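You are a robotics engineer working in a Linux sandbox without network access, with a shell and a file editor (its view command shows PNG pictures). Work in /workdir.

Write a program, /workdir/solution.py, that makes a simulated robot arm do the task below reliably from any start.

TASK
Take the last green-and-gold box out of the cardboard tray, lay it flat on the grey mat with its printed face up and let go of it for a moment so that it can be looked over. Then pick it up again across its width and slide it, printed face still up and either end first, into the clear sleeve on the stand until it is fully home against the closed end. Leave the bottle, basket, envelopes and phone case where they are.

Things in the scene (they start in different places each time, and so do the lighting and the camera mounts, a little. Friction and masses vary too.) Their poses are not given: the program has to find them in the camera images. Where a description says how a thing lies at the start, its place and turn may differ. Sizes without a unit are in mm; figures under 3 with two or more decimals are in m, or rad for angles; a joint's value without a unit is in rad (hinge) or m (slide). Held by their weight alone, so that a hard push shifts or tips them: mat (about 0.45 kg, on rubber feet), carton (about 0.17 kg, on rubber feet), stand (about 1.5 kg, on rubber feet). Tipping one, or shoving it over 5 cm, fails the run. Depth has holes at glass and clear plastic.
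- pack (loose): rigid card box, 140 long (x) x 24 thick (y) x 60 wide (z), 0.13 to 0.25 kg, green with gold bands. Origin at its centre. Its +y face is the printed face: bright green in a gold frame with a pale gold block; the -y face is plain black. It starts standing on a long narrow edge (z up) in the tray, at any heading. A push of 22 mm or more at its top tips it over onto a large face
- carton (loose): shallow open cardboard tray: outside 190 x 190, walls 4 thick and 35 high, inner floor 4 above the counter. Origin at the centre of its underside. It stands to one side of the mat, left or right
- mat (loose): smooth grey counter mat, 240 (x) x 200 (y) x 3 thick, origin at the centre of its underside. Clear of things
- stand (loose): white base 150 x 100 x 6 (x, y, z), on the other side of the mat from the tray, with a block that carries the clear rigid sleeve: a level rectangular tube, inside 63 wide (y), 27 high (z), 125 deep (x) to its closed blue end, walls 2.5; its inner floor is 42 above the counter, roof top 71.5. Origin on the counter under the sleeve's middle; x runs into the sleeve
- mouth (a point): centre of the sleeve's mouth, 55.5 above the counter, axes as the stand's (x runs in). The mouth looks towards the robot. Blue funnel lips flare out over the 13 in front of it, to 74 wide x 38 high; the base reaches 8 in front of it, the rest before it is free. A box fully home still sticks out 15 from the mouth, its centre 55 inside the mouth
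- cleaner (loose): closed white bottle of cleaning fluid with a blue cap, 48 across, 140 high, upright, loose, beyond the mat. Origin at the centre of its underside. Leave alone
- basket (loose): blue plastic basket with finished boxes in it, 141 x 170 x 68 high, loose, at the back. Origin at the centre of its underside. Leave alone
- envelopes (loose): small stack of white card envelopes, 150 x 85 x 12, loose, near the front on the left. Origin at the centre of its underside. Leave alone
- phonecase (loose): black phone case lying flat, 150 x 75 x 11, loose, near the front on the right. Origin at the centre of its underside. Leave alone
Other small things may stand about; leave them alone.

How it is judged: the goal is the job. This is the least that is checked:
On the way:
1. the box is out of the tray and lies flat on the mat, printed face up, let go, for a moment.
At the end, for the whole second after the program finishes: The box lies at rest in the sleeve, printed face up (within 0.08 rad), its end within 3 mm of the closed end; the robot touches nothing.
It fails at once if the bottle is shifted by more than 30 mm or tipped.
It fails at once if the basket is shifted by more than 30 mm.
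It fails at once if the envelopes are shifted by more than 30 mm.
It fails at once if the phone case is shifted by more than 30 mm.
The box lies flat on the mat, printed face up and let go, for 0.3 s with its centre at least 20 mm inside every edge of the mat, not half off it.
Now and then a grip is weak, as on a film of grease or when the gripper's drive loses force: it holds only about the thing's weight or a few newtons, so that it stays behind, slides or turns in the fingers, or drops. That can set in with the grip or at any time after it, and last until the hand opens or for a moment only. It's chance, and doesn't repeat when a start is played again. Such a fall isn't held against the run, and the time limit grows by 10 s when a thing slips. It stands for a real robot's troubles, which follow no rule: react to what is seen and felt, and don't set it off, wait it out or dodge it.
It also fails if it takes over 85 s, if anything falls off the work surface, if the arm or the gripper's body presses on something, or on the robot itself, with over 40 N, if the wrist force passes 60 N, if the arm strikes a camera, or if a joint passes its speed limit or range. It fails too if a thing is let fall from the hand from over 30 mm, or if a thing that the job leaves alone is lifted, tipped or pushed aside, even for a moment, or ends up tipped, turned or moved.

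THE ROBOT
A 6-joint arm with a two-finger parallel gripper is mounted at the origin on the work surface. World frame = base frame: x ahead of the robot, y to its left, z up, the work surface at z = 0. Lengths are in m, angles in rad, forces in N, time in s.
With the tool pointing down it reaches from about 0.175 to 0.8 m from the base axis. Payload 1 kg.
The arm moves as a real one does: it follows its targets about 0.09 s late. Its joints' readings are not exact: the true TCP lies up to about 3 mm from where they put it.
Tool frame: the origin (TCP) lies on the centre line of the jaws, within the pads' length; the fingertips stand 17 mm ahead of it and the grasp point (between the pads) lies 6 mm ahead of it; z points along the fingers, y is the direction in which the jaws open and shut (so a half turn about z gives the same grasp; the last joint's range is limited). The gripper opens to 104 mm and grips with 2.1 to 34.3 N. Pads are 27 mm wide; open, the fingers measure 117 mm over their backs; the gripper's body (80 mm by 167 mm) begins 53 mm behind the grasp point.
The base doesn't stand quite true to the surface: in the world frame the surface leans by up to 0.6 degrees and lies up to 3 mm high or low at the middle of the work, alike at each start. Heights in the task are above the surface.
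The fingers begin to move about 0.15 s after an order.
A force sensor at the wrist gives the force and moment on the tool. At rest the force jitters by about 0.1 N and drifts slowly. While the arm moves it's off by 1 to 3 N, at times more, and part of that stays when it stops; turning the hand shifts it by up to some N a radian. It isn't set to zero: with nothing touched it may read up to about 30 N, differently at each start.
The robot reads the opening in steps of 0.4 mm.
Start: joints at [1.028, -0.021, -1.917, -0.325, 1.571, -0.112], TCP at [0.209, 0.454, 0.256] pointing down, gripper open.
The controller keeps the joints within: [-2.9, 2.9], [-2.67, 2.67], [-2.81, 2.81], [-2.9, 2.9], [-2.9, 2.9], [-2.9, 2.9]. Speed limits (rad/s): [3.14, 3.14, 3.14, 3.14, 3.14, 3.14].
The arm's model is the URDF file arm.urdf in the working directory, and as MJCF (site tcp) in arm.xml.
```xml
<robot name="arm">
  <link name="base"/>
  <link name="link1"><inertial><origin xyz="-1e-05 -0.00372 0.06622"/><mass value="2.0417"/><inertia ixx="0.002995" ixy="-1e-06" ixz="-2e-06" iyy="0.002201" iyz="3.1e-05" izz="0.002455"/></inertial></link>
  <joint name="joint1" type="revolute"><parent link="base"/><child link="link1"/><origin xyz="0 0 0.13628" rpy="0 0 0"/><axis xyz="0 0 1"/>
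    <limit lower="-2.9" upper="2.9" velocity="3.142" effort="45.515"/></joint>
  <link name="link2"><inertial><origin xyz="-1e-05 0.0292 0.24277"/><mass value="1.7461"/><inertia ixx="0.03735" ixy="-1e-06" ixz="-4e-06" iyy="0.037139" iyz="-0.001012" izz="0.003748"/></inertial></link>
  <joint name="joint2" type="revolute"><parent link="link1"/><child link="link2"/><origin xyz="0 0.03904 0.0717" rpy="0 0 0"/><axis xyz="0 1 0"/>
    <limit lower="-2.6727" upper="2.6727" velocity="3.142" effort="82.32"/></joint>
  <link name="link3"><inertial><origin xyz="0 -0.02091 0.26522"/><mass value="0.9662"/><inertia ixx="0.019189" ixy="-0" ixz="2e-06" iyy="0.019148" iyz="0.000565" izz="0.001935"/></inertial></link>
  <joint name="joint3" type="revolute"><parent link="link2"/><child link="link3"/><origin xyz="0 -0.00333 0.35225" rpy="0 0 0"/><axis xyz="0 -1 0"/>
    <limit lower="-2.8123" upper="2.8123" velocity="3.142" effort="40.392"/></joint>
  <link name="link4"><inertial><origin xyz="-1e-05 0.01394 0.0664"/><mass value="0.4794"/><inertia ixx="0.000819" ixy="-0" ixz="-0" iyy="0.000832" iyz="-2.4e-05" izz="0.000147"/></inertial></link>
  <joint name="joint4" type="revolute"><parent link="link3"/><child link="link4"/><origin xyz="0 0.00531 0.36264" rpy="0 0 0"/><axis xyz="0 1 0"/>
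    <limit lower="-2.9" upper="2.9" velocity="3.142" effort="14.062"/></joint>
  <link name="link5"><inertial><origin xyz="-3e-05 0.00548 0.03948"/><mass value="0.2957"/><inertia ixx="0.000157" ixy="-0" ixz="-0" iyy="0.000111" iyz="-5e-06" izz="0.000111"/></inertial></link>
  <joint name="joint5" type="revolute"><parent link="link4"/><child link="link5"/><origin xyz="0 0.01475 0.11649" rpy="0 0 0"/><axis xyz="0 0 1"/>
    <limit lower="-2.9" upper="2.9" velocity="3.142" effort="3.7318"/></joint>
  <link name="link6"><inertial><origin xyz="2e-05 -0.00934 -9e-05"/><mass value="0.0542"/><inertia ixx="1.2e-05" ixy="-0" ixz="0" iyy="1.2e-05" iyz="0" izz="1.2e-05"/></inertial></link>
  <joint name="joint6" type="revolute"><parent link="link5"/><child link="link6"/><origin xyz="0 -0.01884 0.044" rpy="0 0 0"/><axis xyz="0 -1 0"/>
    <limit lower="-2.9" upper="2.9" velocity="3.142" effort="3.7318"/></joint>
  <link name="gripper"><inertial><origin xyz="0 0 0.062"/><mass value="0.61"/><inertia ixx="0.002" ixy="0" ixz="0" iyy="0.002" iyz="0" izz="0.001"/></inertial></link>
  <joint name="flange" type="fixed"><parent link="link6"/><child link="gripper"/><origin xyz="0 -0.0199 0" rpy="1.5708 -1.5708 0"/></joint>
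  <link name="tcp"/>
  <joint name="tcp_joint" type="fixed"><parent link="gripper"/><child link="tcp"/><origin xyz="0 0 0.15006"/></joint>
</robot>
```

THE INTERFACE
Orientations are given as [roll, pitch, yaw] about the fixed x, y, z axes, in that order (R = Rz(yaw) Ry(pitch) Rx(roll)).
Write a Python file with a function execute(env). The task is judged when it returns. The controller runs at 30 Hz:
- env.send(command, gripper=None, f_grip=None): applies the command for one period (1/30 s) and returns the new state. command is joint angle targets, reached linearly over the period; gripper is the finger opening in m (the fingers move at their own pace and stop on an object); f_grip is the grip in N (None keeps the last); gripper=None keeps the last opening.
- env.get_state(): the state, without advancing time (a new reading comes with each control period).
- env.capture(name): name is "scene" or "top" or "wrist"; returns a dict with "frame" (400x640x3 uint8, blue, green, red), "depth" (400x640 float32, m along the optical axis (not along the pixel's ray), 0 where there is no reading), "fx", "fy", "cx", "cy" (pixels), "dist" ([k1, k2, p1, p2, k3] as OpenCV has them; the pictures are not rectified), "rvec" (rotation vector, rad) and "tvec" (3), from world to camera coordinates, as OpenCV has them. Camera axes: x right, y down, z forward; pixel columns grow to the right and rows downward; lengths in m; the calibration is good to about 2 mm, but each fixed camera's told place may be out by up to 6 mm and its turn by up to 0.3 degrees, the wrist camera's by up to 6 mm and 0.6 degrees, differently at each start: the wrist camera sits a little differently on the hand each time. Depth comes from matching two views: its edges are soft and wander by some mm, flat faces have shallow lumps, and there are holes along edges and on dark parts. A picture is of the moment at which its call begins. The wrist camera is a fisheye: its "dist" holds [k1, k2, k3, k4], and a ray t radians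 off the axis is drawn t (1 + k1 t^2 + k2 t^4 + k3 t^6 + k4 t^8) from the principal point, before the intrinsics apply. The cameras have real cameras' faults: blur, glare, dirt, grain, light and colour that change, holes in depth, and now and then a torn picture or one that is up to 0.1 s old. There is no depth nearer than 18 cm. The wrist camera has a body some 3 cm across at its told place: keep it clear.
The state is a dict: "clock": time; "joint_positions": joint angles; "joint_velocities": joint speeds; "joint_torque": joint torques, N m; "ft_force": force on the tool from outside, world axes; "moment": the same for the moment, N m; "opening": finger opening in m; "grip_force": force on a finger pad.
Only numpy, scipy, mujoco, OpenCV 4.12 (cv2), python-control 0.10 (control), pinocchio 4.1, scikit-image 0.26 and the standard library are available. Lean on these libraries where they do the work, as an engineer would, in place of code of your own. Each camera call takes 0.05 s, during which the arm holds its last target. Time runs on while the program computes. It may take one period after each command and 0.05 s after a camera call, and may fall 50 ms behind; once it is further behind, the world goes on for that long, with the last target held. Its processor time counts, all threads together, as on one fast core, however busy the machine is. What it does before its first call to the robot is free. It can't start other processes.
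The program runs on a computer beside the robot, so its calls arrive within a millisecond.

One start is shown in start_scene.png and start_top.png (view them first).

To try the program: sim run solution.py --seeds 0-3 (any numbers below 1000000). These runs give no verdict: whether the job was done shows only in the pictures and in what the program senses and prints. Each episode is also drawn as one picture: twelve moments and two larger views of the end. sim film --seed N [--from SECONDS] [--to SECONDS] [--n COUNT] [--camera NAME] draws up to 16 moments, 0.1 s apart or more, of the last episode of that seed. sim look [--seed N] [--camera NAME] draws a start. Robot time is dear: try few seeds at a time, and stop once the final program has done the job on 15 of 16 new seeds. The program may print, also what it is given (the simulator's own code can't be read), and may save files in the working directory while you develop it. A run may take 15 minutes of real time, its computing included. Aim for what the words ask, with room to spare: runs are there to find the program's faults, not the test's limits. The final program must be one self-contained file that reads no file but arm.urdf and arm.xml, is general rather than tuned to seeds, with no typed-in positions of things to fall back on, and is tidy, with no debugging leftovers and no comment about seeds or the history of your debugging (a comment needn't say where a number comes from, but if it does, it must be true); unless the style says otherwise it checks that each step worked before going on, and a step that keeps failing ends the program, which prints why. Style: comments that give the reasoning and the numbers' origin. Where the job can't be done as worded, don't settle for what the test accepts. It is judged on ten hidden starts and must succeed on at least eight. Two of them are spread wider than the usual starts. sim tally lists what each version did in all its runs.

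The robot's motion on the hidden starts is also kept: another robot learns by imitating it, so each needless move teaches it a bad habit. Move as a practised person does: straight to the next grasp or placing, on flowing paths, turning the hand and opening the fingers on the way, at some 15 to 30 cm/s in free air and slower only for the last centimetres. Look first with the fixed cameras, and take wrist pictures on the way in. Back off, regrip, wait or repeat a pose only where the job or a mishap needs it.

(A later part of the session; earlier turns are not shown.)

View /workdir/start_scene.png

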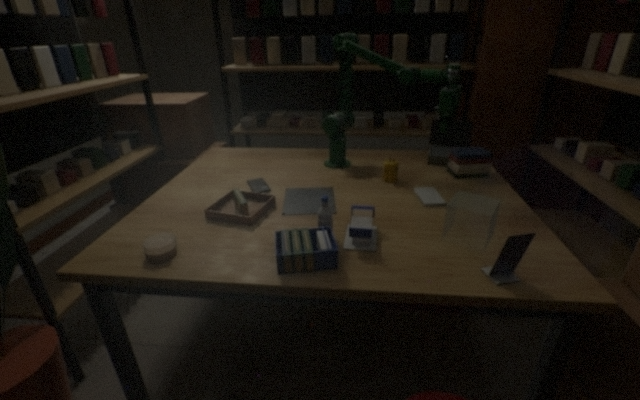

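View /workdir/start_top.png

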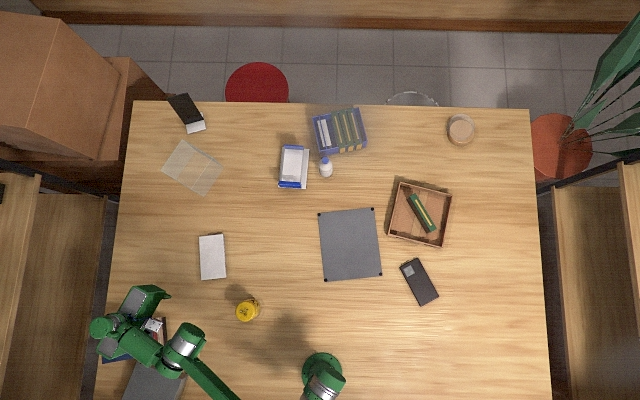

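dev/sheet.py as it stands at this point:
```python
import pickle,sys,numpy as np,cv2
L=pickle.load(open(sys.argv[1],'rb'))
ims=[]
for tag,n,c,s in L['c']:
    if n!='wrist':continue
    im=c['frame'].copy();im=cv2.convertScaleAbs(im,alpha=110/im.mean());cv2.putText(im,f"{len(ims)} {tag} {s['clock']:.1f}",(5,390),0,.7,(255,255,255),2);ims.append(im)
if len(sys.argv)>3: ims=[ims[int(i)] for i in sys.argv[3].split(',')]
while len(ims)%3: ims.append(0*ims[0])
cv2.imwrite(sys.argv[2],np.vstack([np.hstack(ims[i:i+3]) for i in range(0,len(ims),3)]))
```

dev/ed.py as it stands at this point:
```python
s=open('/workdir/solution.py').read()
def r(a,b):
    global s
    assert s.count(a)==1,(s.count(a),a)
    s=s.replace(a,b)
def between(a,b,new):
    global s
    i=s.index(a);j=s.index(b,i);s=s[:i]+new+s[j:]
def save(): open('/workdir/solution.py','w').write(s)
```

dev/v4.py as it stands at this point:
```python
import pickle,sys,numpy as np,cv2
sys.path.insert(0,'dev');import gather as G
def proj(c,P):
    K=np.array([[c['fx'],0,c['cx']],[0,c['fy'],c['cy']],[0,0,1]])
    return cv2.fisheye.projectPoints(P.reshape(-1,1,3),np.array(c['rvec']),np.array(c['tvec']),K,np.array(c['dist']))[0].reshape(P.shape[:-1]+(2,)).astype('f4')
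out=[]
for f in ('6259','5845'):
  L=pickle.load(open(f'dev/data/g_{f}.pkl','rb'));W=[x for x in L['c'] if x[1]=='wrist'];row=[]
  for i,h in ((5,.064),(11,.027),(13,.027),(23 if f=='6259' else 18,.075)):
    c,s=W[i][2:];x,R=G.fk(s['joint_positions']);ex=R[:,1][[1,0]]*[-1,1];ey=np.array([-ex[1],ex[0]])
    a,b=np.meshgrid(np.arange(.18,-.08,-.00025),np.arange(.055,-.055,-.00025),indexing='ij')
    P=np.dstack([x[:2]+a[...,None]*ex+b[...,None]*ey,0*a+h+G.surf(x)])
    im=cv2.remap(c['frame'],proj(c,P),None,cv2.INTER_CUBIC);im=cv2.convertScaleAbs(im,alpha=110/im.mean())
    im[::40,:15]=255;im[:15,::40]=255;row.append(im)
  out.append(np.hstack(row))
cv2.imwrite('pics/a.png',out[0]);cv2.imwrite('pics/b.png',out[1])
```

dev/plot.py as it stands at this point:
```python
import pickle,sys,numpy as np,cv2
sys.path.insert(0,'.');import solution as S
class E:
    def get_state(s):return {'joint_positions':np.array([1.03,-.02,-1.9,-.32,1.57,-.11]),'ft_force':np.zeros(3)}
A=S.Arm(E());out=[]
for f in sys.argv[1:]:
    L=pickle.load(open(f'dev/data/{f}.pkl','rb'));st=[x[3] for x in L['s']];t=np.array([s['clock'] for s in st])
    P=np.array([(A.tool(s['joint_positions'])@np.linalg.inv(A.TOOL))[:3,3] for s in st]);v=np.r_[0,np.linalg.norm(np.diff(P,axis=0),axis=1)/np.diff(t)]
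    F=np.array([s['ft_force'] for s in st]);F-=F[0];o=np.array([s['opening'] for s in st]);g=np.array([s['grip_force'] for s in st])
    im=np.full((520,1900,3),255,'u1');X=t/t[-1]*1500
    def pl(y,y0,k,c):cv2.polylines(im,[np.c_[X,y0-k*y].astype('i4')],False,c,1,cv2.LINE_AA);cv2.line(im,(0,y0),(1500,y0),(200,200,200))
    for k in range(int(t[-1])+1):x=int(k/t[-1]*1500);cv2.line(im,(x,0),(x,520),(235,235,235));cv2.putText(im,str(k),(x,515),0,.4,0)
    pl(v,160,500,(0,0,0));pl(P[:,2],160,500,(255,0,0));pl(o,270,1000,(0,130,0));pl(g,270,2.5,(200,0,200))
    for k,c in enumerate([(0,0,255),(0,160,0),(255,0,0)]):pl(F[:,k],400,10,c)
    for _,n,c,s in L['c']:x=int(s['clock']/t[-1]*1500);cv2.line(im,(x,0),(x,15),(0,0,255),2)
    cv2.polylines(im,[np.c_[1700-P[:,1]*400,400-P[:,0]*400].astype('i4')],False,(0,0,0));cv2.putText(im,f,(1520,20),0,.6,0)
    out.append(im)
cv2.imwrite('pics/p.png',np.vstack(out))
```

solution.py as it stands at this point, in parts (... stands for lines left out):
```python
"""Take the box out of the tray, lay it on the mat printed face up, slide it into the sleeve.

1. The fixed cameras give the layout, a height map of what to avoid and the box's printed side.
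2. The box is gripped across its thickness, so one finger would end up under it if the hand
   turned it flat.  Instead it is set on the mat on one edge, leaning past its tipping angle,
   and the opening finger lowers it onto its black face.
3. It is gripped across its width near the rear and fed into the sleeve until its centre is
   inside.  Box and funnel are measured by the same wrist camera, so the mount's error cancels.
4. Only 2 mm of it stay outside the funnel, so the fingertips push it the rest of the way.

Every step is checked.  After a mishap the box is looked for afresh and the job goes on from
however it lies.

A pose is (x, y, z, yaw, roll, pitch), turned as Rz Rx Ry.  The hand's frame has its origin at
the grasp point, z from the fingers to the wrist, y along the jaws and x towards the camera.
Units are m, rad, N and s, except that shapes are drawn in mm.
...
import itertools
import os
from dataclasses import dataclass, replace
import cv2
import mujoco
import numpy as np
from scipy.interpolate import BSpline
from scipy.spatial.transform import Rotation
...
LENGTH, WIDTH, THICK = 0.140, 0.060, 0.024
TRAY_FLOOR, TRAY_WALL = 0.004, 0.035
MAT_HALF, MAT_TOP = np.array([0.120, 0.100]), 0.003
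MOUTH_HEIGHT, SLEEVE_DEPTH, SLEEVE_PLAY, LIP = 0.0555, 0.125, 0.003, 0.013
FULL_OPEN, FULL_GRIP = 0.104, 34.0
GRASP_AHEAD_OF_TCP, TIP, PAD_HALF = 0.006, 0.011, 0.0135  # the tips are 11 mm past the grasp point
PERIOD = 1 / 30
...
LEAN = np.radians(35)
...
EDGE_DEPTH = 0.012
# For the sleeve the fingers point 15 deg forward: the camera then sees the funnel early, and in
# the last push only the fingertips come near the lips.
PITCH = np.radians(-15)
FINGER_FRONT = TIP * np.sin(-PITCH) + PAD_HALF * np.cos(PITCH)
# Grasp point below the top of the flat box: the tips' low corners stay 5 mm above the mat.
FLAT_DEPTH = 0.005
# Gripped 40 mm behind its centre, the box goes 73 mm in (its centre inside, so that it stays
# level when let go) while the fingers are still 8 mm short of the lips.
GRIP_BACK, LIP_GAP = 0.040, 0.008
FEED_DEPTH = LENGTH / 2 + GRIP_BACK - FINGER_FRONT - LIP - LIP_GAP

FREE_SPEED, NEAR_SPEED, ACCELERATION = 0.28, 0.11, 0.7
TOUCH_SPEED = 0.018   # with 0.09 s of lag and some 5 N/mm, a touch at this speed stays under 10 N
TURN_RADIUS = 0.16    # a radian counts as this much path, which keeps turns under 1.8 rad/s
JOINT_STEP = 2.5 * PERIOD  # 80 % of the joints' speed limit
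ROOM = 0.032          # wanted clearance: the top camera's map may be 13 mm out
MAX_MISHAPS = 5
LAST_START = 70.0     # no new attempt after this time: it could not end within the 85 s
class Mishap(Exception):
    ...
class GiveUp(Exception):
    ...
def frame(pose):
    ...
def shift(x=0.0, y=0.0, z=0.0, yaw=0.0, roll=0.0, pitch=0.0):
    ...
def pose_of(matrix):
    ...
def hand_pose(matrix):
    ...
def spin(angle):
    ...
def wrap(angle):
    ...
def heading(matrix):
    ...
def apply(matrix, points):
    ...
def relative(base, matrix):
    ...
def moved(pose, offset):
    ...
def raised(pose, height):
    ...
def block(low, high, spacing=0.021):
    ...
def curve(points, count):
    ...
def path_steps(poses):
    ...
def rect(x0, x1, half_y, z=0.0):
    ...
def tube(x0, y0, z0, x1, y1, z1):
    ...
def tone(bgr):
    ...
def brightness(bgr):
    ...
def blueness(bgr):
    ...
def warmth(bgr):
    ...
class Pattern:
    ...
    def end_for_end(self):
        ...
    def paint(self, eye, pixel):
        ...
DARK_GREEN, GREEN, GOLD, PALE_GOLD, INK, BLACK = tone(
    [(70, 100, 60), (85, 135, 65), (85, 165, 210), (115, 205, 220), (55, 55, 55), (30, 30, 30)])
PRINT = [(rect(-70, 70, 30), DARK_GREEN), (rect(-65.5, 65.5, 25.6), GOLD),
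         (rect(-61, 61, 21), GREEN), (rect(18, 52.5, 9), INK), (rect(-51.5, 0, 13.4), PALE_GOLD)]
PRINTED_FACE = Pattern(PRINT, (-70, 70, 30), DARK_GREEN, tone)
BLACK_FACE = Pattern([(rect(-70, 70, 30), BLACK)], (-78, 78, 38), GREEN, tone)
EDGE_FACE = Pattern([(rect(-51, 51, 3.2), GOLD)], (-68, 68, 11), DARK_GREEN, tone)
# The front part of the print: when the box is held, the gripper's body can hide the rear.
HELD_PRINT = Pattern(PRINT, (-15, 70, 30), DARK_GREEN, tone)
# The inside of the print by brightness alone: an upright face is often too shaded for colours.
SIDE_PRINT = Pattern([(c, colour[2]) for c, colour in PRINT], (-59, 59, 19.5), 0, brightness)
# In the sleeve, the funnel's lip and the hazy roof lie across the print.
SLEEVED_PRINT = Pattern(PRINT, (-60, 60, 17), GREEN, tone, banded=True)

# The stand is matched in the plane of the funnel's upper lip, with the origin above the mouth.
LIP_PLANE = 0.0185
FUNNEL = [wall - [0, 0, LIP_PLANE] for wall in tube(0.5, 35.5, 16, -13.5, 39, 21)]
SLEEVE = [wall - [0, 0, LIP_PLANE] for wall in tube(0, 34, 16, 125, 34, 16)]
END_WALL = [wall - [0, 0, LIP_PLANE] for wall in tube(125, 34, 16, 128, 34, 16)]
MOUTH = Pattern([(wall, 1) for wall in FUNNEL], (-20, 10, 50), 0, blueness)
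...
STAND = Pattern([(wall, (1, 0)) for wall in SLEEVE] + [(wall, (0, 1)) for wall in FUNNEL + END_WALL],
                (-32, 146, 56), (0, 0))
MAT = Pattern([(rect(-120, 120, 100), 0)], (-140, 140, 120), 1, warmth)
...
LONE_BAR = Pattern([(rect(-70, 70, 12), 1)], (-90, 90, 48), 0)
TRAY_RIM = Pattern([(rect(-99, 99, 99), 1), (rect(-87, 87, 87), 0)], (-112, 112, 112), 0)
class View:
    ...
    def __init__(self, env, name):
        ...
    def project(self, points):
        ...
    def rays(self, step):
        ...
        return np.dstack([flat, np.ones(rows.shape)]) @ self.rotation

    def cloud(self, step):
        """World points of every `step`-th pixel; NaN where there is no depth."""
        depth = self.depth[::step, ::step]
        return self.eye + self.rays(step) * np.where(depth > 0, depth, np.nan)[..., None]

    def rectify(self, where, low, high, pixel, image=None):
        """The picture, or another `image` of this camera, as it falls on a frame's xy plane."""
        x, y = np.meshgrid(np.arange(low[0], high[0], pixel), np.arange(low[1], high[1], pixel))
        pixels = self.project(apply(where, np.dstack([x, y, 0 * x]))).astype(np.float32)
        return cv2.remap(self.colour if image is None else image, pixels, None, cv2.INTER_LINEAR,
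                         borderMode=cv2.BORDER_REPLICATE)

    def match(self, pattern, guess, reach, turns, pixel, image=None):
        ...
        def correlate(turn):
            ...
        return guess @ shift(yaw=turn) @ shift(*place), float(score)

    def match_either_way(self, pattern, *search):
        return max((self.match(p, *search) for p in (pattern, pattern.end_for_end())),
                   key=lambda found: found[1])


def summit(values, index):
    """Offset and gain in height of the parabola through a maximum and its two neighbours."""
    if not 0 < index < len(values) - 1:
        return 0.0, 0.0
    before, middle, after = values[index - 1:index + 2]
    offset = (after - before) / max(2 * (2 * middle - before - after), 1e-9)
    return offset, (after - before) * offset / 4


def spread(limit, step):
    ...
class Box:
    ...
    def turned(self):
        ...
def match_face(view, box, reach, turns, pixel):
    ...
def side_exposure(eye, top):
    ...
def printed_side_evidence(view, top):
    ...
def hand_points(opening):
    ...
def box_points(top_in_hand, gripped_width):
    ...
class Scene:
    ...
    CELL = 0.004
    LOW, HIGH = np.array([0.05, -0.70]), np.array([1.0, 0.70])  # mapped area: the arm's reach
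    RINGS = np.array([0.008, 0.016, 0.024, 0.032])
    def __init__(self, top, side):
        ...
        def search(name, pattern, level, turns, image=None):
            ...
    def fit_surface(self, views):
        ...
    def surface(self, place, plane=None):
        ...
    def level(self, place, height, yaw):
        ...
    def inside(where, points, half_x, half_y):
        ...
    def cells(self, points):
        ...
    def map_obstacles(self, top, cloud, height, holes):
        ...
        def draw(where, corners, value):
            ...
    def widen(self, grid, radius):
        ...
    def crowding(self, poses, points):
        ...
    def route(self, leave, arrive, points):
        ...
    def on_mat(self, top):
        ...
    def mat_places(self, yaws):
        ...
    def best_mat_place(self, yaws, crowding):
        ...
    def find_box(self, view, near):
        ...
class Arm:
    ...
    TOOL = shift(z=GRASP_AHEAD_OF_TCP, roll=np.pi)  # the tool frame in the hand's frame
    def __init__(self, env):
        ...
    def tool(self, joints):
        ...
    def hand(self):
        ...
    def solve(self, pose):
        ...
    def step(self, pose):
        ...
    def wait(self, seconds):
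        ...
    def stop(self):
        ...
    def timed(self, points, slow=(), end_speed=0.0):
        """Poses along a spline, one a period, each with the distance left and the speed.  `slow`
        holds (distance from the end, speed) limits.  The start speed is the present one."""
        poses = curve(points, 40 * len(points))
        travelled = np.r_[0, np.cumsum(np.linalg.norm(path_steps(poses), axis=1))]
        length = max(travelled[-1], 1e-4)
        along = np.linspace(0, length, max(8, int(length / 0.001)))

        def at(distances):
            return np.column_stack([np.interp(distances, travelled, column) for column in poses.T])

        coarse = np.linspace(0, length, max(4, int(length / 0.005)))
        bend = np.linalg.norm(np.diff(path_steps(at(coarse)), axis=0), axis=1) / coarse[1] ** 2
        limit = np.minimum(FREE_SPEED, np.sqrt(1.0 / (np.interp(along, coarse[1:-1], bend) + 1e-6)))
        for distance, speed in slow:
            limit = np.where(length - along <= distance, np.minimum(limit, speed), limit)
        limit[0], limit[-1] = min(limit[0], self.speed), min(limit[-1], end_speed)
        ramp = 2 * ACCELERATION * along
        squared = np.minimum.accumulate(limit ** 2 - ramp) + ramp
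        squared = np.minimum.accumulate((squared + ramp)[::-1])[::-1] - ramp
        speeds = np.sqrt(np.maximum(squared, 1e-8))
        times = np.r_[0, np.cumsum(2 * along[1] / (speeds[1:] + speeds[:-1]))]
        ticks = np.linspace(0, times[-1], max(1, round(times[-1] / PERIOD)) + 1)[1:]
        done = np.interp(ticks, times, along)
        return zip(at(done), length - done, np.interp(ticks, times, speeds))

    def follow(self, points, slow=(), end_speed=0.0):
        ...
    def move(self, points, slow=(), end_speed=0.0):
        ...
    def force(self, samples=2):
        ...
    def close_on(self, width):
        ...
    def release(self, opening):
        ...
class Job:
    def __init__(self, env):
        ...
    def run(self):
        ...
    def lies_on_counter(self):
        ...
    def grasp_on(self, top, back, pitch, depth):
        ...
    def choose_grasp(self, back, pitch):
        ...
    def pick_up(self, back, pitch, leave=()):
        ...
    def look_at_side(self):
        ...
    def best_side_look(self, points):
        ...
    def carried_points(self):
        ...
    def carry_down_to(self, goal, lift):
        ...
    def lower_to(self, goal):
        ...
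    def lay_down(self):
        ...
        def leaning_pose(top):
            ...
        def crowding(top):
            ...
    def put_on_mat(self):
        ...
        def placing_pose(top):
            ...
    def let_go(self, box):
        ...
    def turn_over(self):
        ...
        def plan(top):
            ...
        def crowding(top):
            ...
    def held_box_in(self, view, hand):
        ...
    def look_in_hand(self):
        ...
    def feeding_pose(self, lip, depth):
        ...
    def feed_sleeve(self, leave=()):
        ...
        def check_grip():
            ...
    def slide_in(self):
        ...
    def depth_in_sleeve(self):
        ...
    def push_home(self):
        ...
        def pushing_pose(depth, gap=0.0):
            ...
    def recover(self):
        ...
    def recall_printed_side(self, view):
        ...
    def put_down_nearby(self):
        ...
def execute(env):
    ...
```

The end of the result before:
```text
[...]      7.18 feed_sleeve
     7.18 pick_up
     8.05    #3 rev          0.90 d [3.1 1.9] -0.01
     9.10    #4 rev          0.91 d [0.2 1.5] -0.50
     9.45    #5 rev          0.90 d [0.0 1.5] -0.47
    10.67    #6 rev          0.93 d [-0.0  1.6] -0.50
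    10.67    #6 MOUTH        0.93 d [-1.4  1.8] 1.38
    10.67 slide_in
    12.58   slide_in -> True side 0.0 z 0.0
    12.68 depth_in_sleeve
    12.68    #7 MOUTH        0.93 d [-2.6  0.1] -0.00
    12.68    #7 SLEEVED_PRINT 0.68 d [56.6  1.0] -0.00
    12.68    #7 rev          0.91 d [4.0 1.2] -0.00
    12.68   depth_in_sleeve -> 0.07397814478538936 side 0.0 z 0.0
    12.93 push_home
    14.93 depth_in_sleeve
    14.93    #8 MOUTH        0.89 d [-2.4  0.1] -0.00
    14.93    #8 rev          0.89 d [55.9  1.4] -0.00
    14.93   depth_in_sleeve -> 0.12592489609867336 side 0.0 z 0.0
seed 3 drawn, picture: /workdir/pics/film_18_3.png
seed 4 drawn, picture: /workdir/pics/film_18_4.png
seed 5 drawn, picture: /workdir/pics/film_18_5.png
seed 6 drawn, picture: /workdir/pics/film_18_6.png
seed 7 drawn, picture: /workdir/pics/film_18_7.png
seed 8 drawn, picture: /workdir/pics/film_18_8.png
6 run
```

```bash
cd /workdir; sed -i "s/    for _,n,c,s in L\['c'\]/    M=np.array([s['moment'] for s in st]);pl(M[:,1]-M[0,1],480,200,(0,120,255))\n&/" dev/plot.py; python dev/plot.py r_626849019 r_624753432 r_624821215 r_628152131
python dev/sheet.py dev/data/r_624753432.pkl pics/a.png 2,3,4;python dev/sheet.py dev/data/r_624821215.pkl pics/b.png 3,4,6;python dev/sheet.py dev/data/r_628152131.pkl pics/c.png 3,4,6; python -c "
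import cv2,numpy as np;cv2.imwrite('pics/a.png',np.vstack([cv2.imread('pics/%s.png'%k) for k in 'abc']))"
```

View /workdir/pics/p.png

View /workdir/pics/a.png

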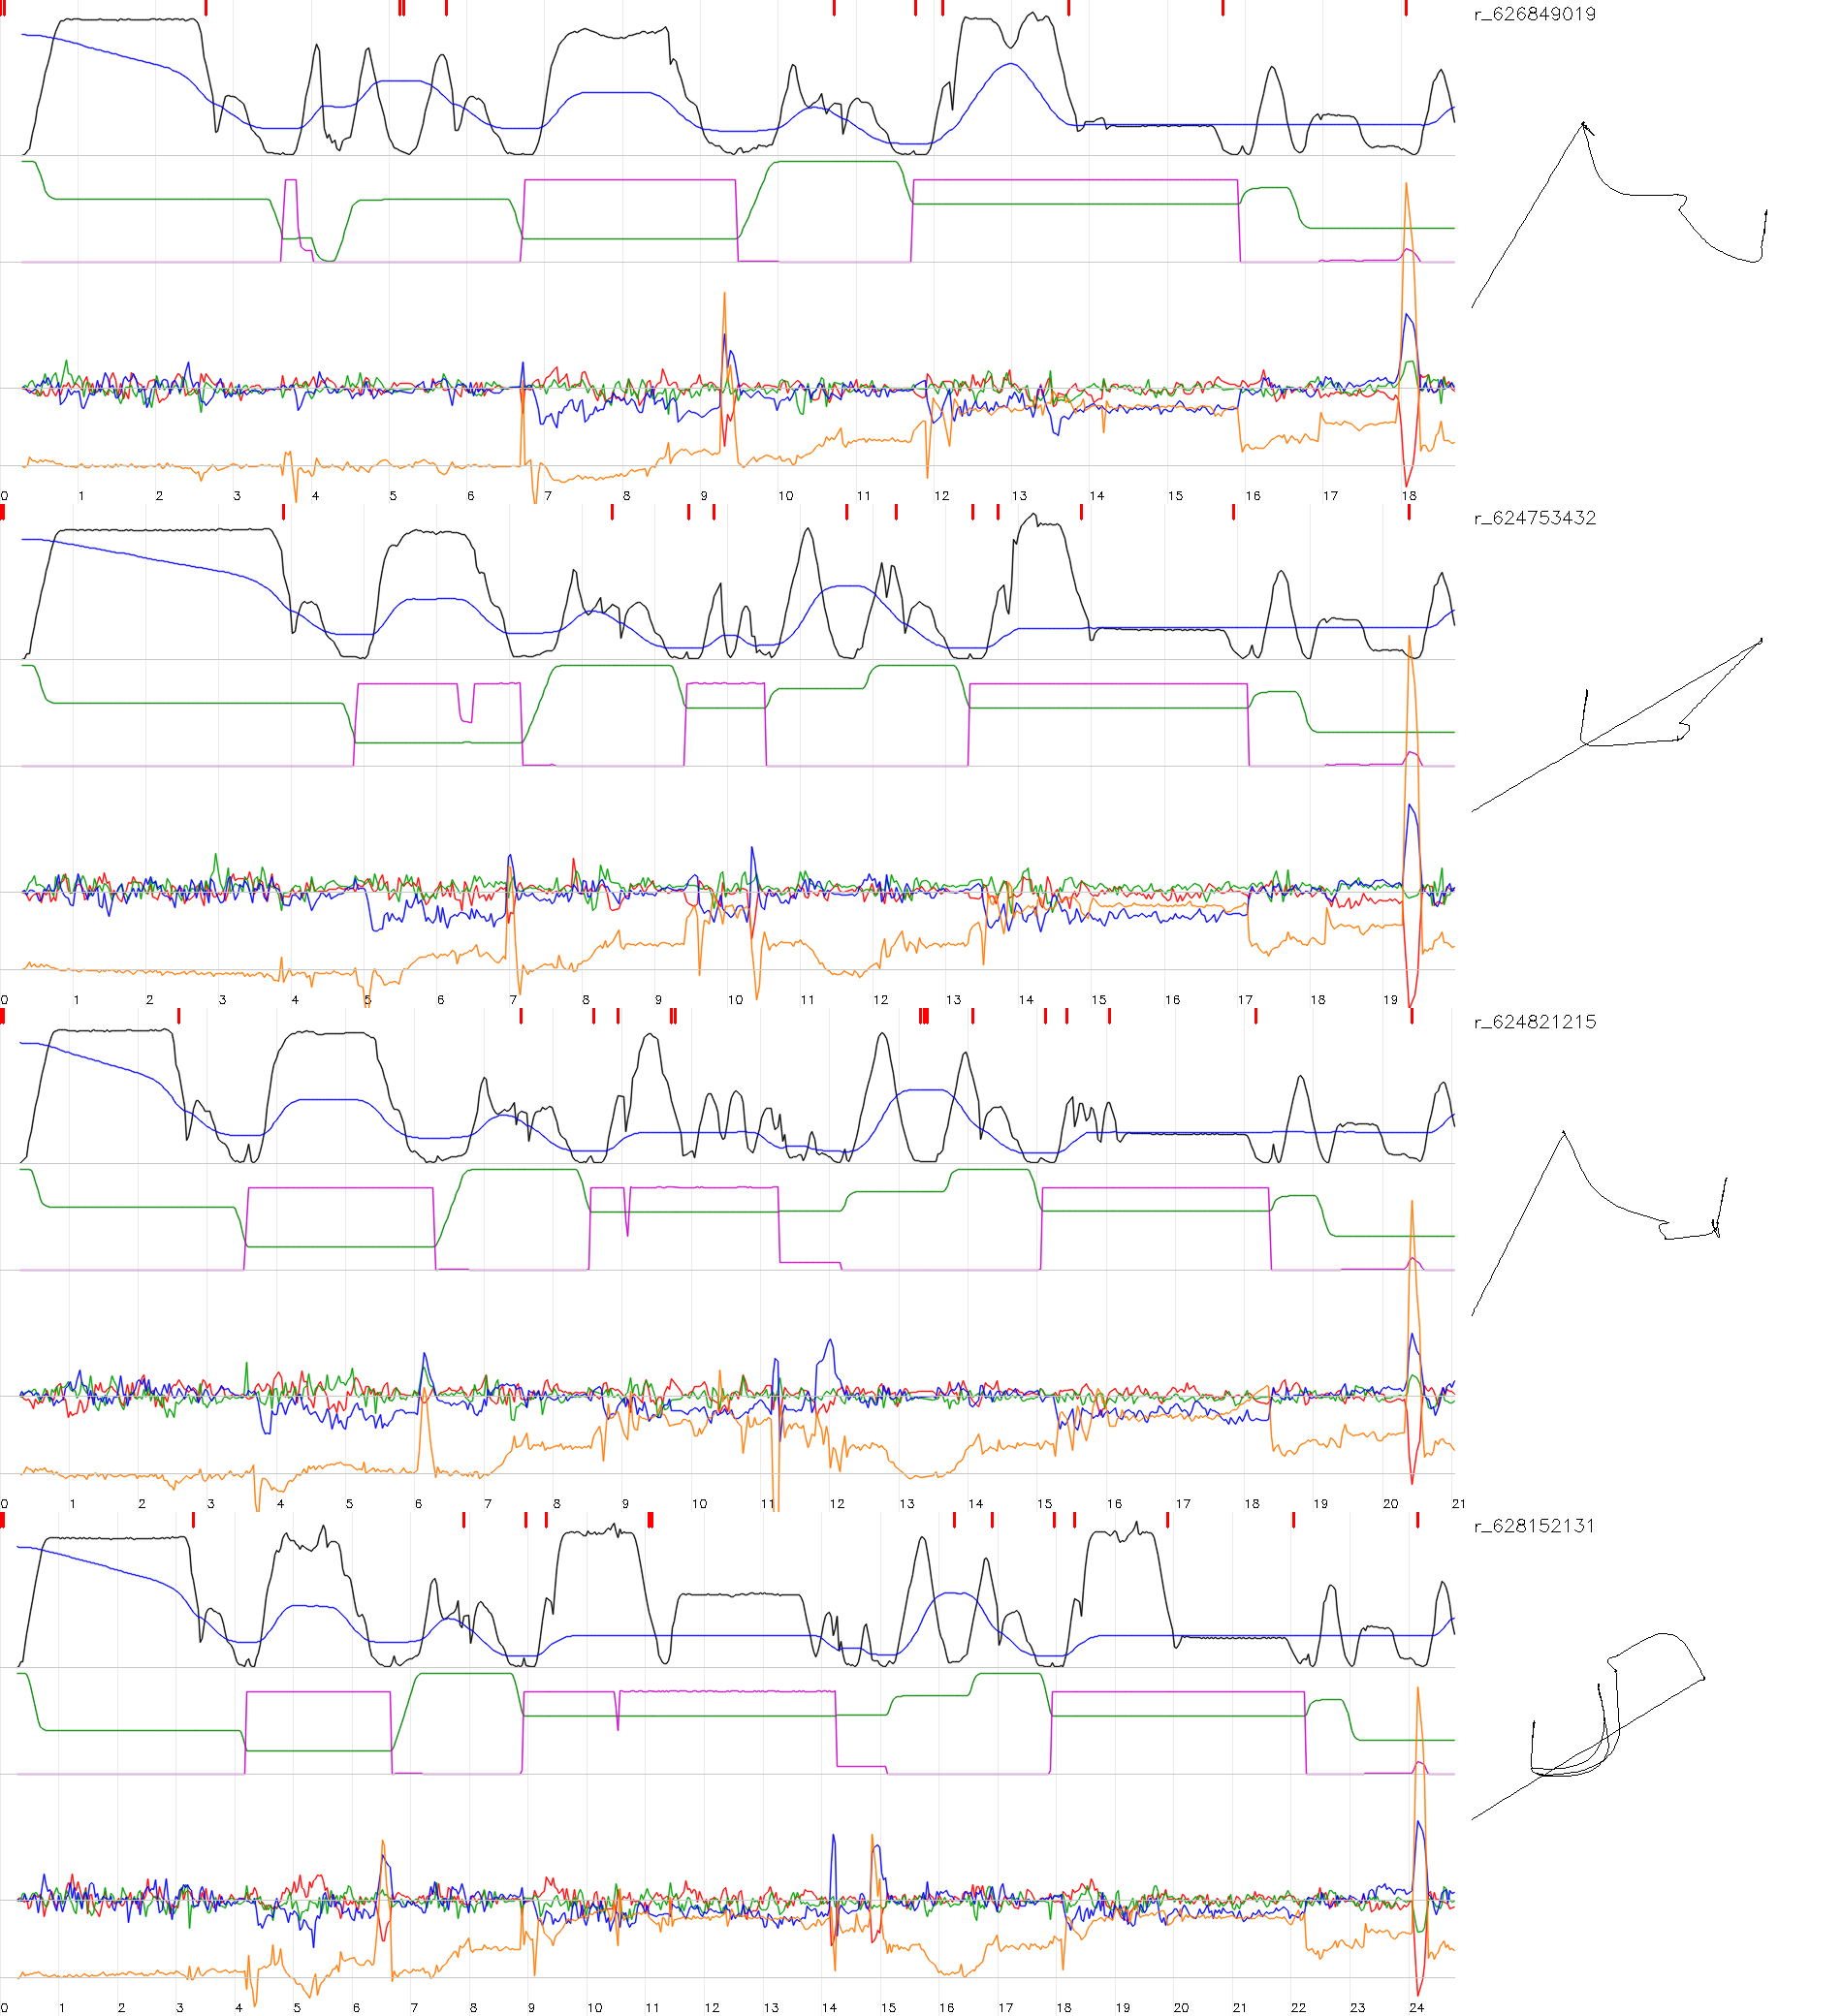

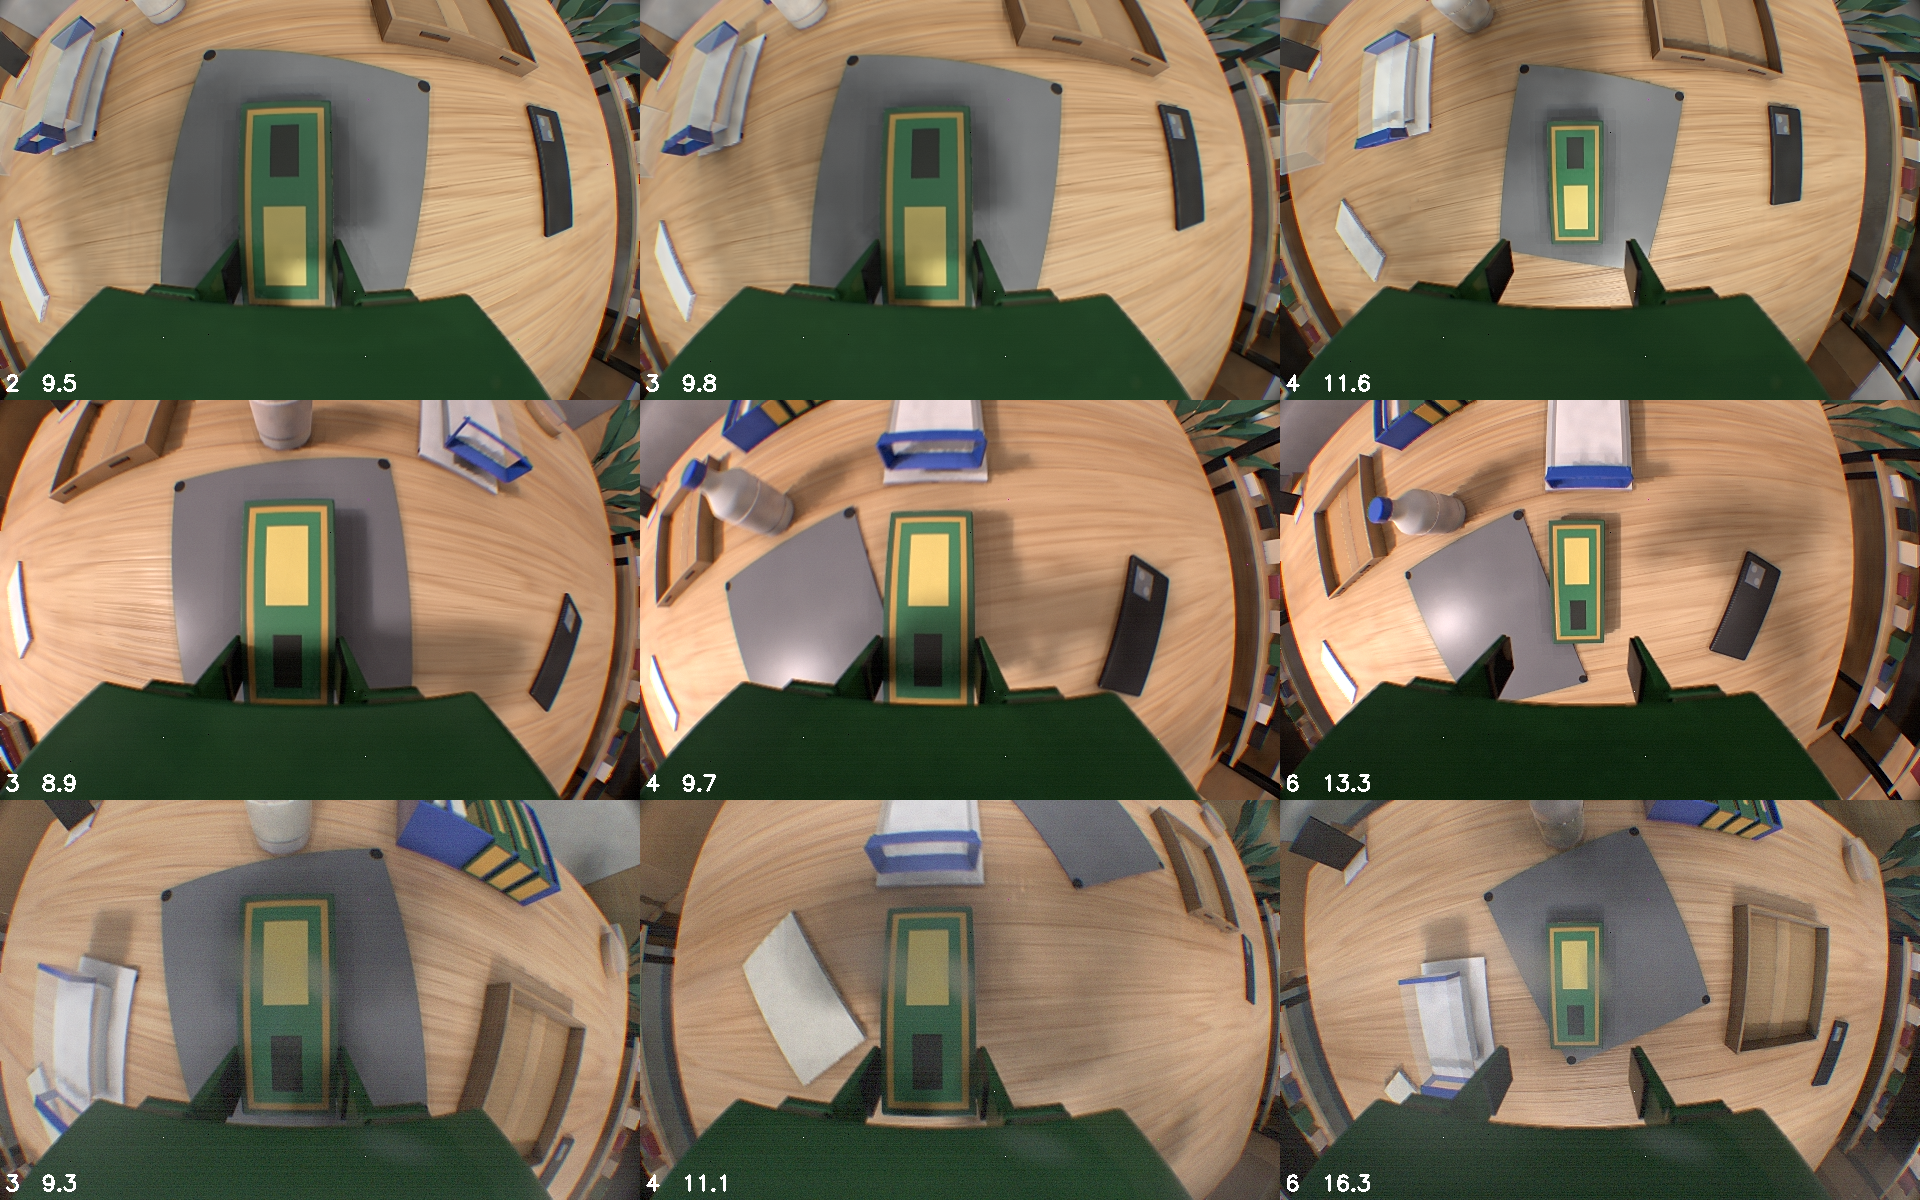

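```bash
cd /workdir; cp solution.py dev/v_offcentre.py; python - <<'E'
import sys;sys.path.insert(0,'dev');from ed import *
r("""3. It is gripped across its width near the rear and fed into the sleeve until its centre is
   inside.  Box and funnel are measured by the same wrist camera, so the mount's error cancels.
4. Only 2 mm of it stay outside the funnel, so the fingertips push it the rest of the way.
""","""3. It is gripped across its width and fed into the sleeve as far as the fingers can follow.
   Box and funnel are measured by the same wrist camera, so the mount's error cancels.
4. Only 2 mm of it stay outside the funnel, so the fingertips push it the rest of the way.
""")
between("# Gripped 40 mm behind","FREE_SPEED,","""# The flat box is gripped close to its centre of mass, where a weak grip has no leverage to
# hold.  It then goes 38 mm in, enough for the sleeve to carry it, before the fingers are
# LIP_GAP short of the lips (the camera's place along the hand may be 6 mm out).
GRIP_BACK, LIP_GAP = 0.004, 0.007
LEAST_DEPTH = 0.025  # a box that is less far in is not trusted to stay

""")
r("""HELD_PRINT = Pattern(PRINT, (-15, 70, 30), DARK_GREEN, tone)""","""HELD_PRINT = Pattern(PRINT, (-20, 69, 29), DARK_GREEN, tone)""")
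r('''    def rectify(self''','''    def correct(self, motion):
        """Move the camera's told pose by a rigid motion of the world."""
        self.eye, self.rotation = apply(motion, self.eye), self.rotation @ motion[:3, :3].T

    def rectify(self''')
r('''

def summit(''','''
    def align(self, pattern, guess):
        """Refine a flat pattern's frame in height and pitch as well, from its size and its
        perspective, by Gauss-Newton steps.  Returns the frame and the correlation."""
        pixel = 0.0015
        template, corner = pattern.paint(np.array([0, 0, 1.0]), pixel)
        far_corner = corner + (np.array(template.shape[1::-1]) - 0.5) * pixel

        def detail(image):
            """Edges without the shadows, as a unit vector."""
            image = cv2.GaussianBlur(image, (0, 0), 0.8) - cv2.GaussianBlur(image, (0, 0), 4)
            return image.ravel() / np.linalg.norm(image)

        def seen(where):
            return detail(pattern.feature(self.rectify(where, corner, far_corner, pixel)))

        wanted = detail(template)
        # Each nudge (x, y, z, yaw, pitch) moves the pattern by a fraction of a pixel.
        nudges = np.diag([0.0004, 0.0004, 0.001, 0.008, 0.0, 0.02])[[0, 1, 2, 3, 5]]
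        for _ in range(8):
            now = seen(guess)
            slopes = np.column_stack([seen(guess @ frame(nudge)) - now for nudge in nudges])
            step = np.linalg.lstsq(slopes, wanted / max(now @ wanted, 0.5) - now, rcond=None)[0]
            guess = guess @ frame(np.clip(step, -4, 4) @ nudges)
            if np.abs(step).max() < 0.15:
                break
        return guess, float(seen(guess) @ wanted)


def summit(''')
save()
E
cat > dev/off5.py <<'E'
import pickle,glob,sys,time,numpy as np,cv2
sys.path.insert(0,'.');import solution as S
np.set_printoptions(precision=1,suppress=True,linewidth=200,floatmode='fixed')
class E:
    def __init__(s,d=None):s.d=d
    def capture(s,n):return s.d[n]
    def get_state(s):return {'joint_positions':np.array([1.03,-.02,-1.9,-.32,1.57,-.11]),'ft_force':np.zeros(3)}
A=S.Arm(E())
for f in sys.argv[1:]:
    C=pickle.load(open(f,'rb'))['c'];print(f)
    held=S.relative(S.shift(x=-.04,z=-.005,pitch=S.PITCH),np.eye(4))
    for i,(t,n,c,s) in enumerate(C):
        if n!='wrist' or abs(s['opening']-.06)>.002:continue
        v=S.View(E({n:c}),n);H=A.tool(s['joint_positions'])@np.linalg.inv(A.TOOL);t=time.time()
        R=[(v.match(p,H@S.shift(pitch=a)@held,.011,[0],.002),p,a) for p in(S.HELD_PRINT,S.HELD_PRINT.end_for_end()) for a in (0,.14,.28)]
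        (g,sc),p,a=max(R,key=lambda r:r[0][1]);t1=time.time()
        T,s2=v.align(p,g)
        print(i,f'{sc:.2f} {a} {s2:.2f} t {t1-t:.3f} {time.time()-t1:.3f}',S.pose_of(S.relative(H@held,T))*[1e3,1e3,1e3,57.3,57.3,57.3])
E
OMP_NUM_THREADS=1 python dev/off5.py dev/data/r_6*
```

```text
dev/data/r_624753432.pkl
4 0.91 0.14 0.99 t 0.013 0.016 [ 0.1  0.1 -7.8  0.5  0.1  1.3]
5 0.92 0.14 0.99 t 0.010 0.012 [ -0.2   0.1 -11.6   0.4   0.1   4.7]
8 0.91 0.14 0.99 t 0.010 0.016 [ 0.6 -0.1 -7.4  0.2  0.1  1.2]
9 0.92 0.14 0.99 t 0.009 0.015 [ 0.5 -0.1 -7.7  0.2  0.1  0.9]
10 0.91 0.14 0.99 t 0.009 0.015 [ 0.6 -0.1 -7.7  0.2  0.1  1.0]
11 0.39 0.14 0.54 t 0.009 0.017 [  2.5  -0.0 -10.7   0.6   0.1   1.4]
dev/data/r_624821215.pkl
4 0.88 0.14 0.99 t 0.009 0.017 [ 0.2 -1.4 -7.2  0.0  0.0 -0.8]
5 0.88 0.14 0.99 t 0.009 0.016 [ 0.2 -1.4 -7.4  0.0  0.0 -0.8]
6 0.89 0.28 0.98 t 0.009 0.017 [ -4.3  -0.1 -16.2  -0.1   0.0   7.6]
7 0.88 0.28 0.98 t 0.009 0.017 [ -0.1  -1.7 -16.0  -0.2  -0.0   7.7]
12 0.87 0 0.98 t 0.009 0.009 [ 0.3 -1.4 -5.0  0.4 -0.0 -0.5]
13 0.87 0 0.98 t 0.009 0.009 [ 0.3 -1.4 -5.2  0.3 -0.0 -0.3]
14 0.87 0 0.98 t 0.009 0.008 [ 0.3 -1.4 -5.1  0.4 -0.0 -0.3]
15 0.61 0.14 0.77 t 0.010 0.011 [ 4.1 -1.4 -4.6  1.0  0.1  6.8]
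dev/data/r_626849019.pkl
7 0.95 0 0.99 t 0.010 0.007 [ 0.3  0.0 -2.1  0.2 -0.0  0.2]
8 0.95 0 0.98 t 0.009 0.008 [ 0.4  0.0 -2.4  0.2 -0.0  0.1]
9 0.95 0 0.99 t 0.009 0.008 [ 0.5  0.0 -2.2  0.2 -0.0  0.3]
10 0.42 0.14 0.77 t 0.009 0.017 [ 3.7 -0.1 -1.0  0.9  0.1  7.0]
dev/data/r_628152131.pkl
4 0.88 0 0.94 t 0.010 0.010 [ 1.0 -1.7  2.3  0.6  0.0  0.5]
5 0.88 0 0.94 t 0.009 0.010 [ 1.0 -1.6  2.1  0.6  0.0  0.7]
6 0.87 0.14 0.93 t 0.010 0.014 [ 0.6 -1.7 -8.3  0.3  0.0  8.3]
7 0.87 0.14 0.93 t 0.010 0.012 [ 0.5 -1.7 -8.5  0.3  0.0  7.9]
10 0.87 0 0.94 t 0.010 0.010 [ 1.1 -1.5  2.4  0.7  0.0  0.7]
11 0.87 0 0.93 t 0.010 0.018 [ 1.4 -1.7  3.0  0.8  0.0  2.0]
12 0.88 0 0.94 t 0.010 0.011 [ 1.1 -1.6  2.0  0.6  0.0  0.4]
13 0.56 0 0.72 t 0.011 0.014 [ 1.4 -1.4  0.2  0.4  0.0 -1.0]
dev/data/r_644945410.pkl
4 0.92 0 0.98 t 0.012 0.008 [ 0.7  1.7 -3.4 -0.2  0.0 -0.4]
5 0.91 0 0.98 t 0.009 0.008 [ 0.7  1.7 -3.5 -0.2 -0.0 -0.5]
6 0.92 0 0.98 t 0.010 0.008 [ 0.7  1.7 -3.6 -0.2  0.0 -0.5]
7 0.59 0.14 0.81 t 0.012 0.021 [ 2.6  1.7 -4.3  0.3  0.1  2.3]
dev/data/r_648946519.pkl
4 0.90 0 0.99 t 0.012 0.007 [ 0.0  1.6 -0.1 -0.6  0.0 -0.4]
5 0.90 0 0.98 t 0.012 0.012 [-0.1  1.6 -0.6 -0.6  0.0 -1.0]
6 0.92 0 0.99 t 0.011 0.008 [ 0.0  1.6 -0.5 -0.6  0.0 -0.8]
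7 0.67 0 0.85 t 0.011 0.008 [-1.6  2.6 -1.3 -0.5  0.0 -1.1]
```

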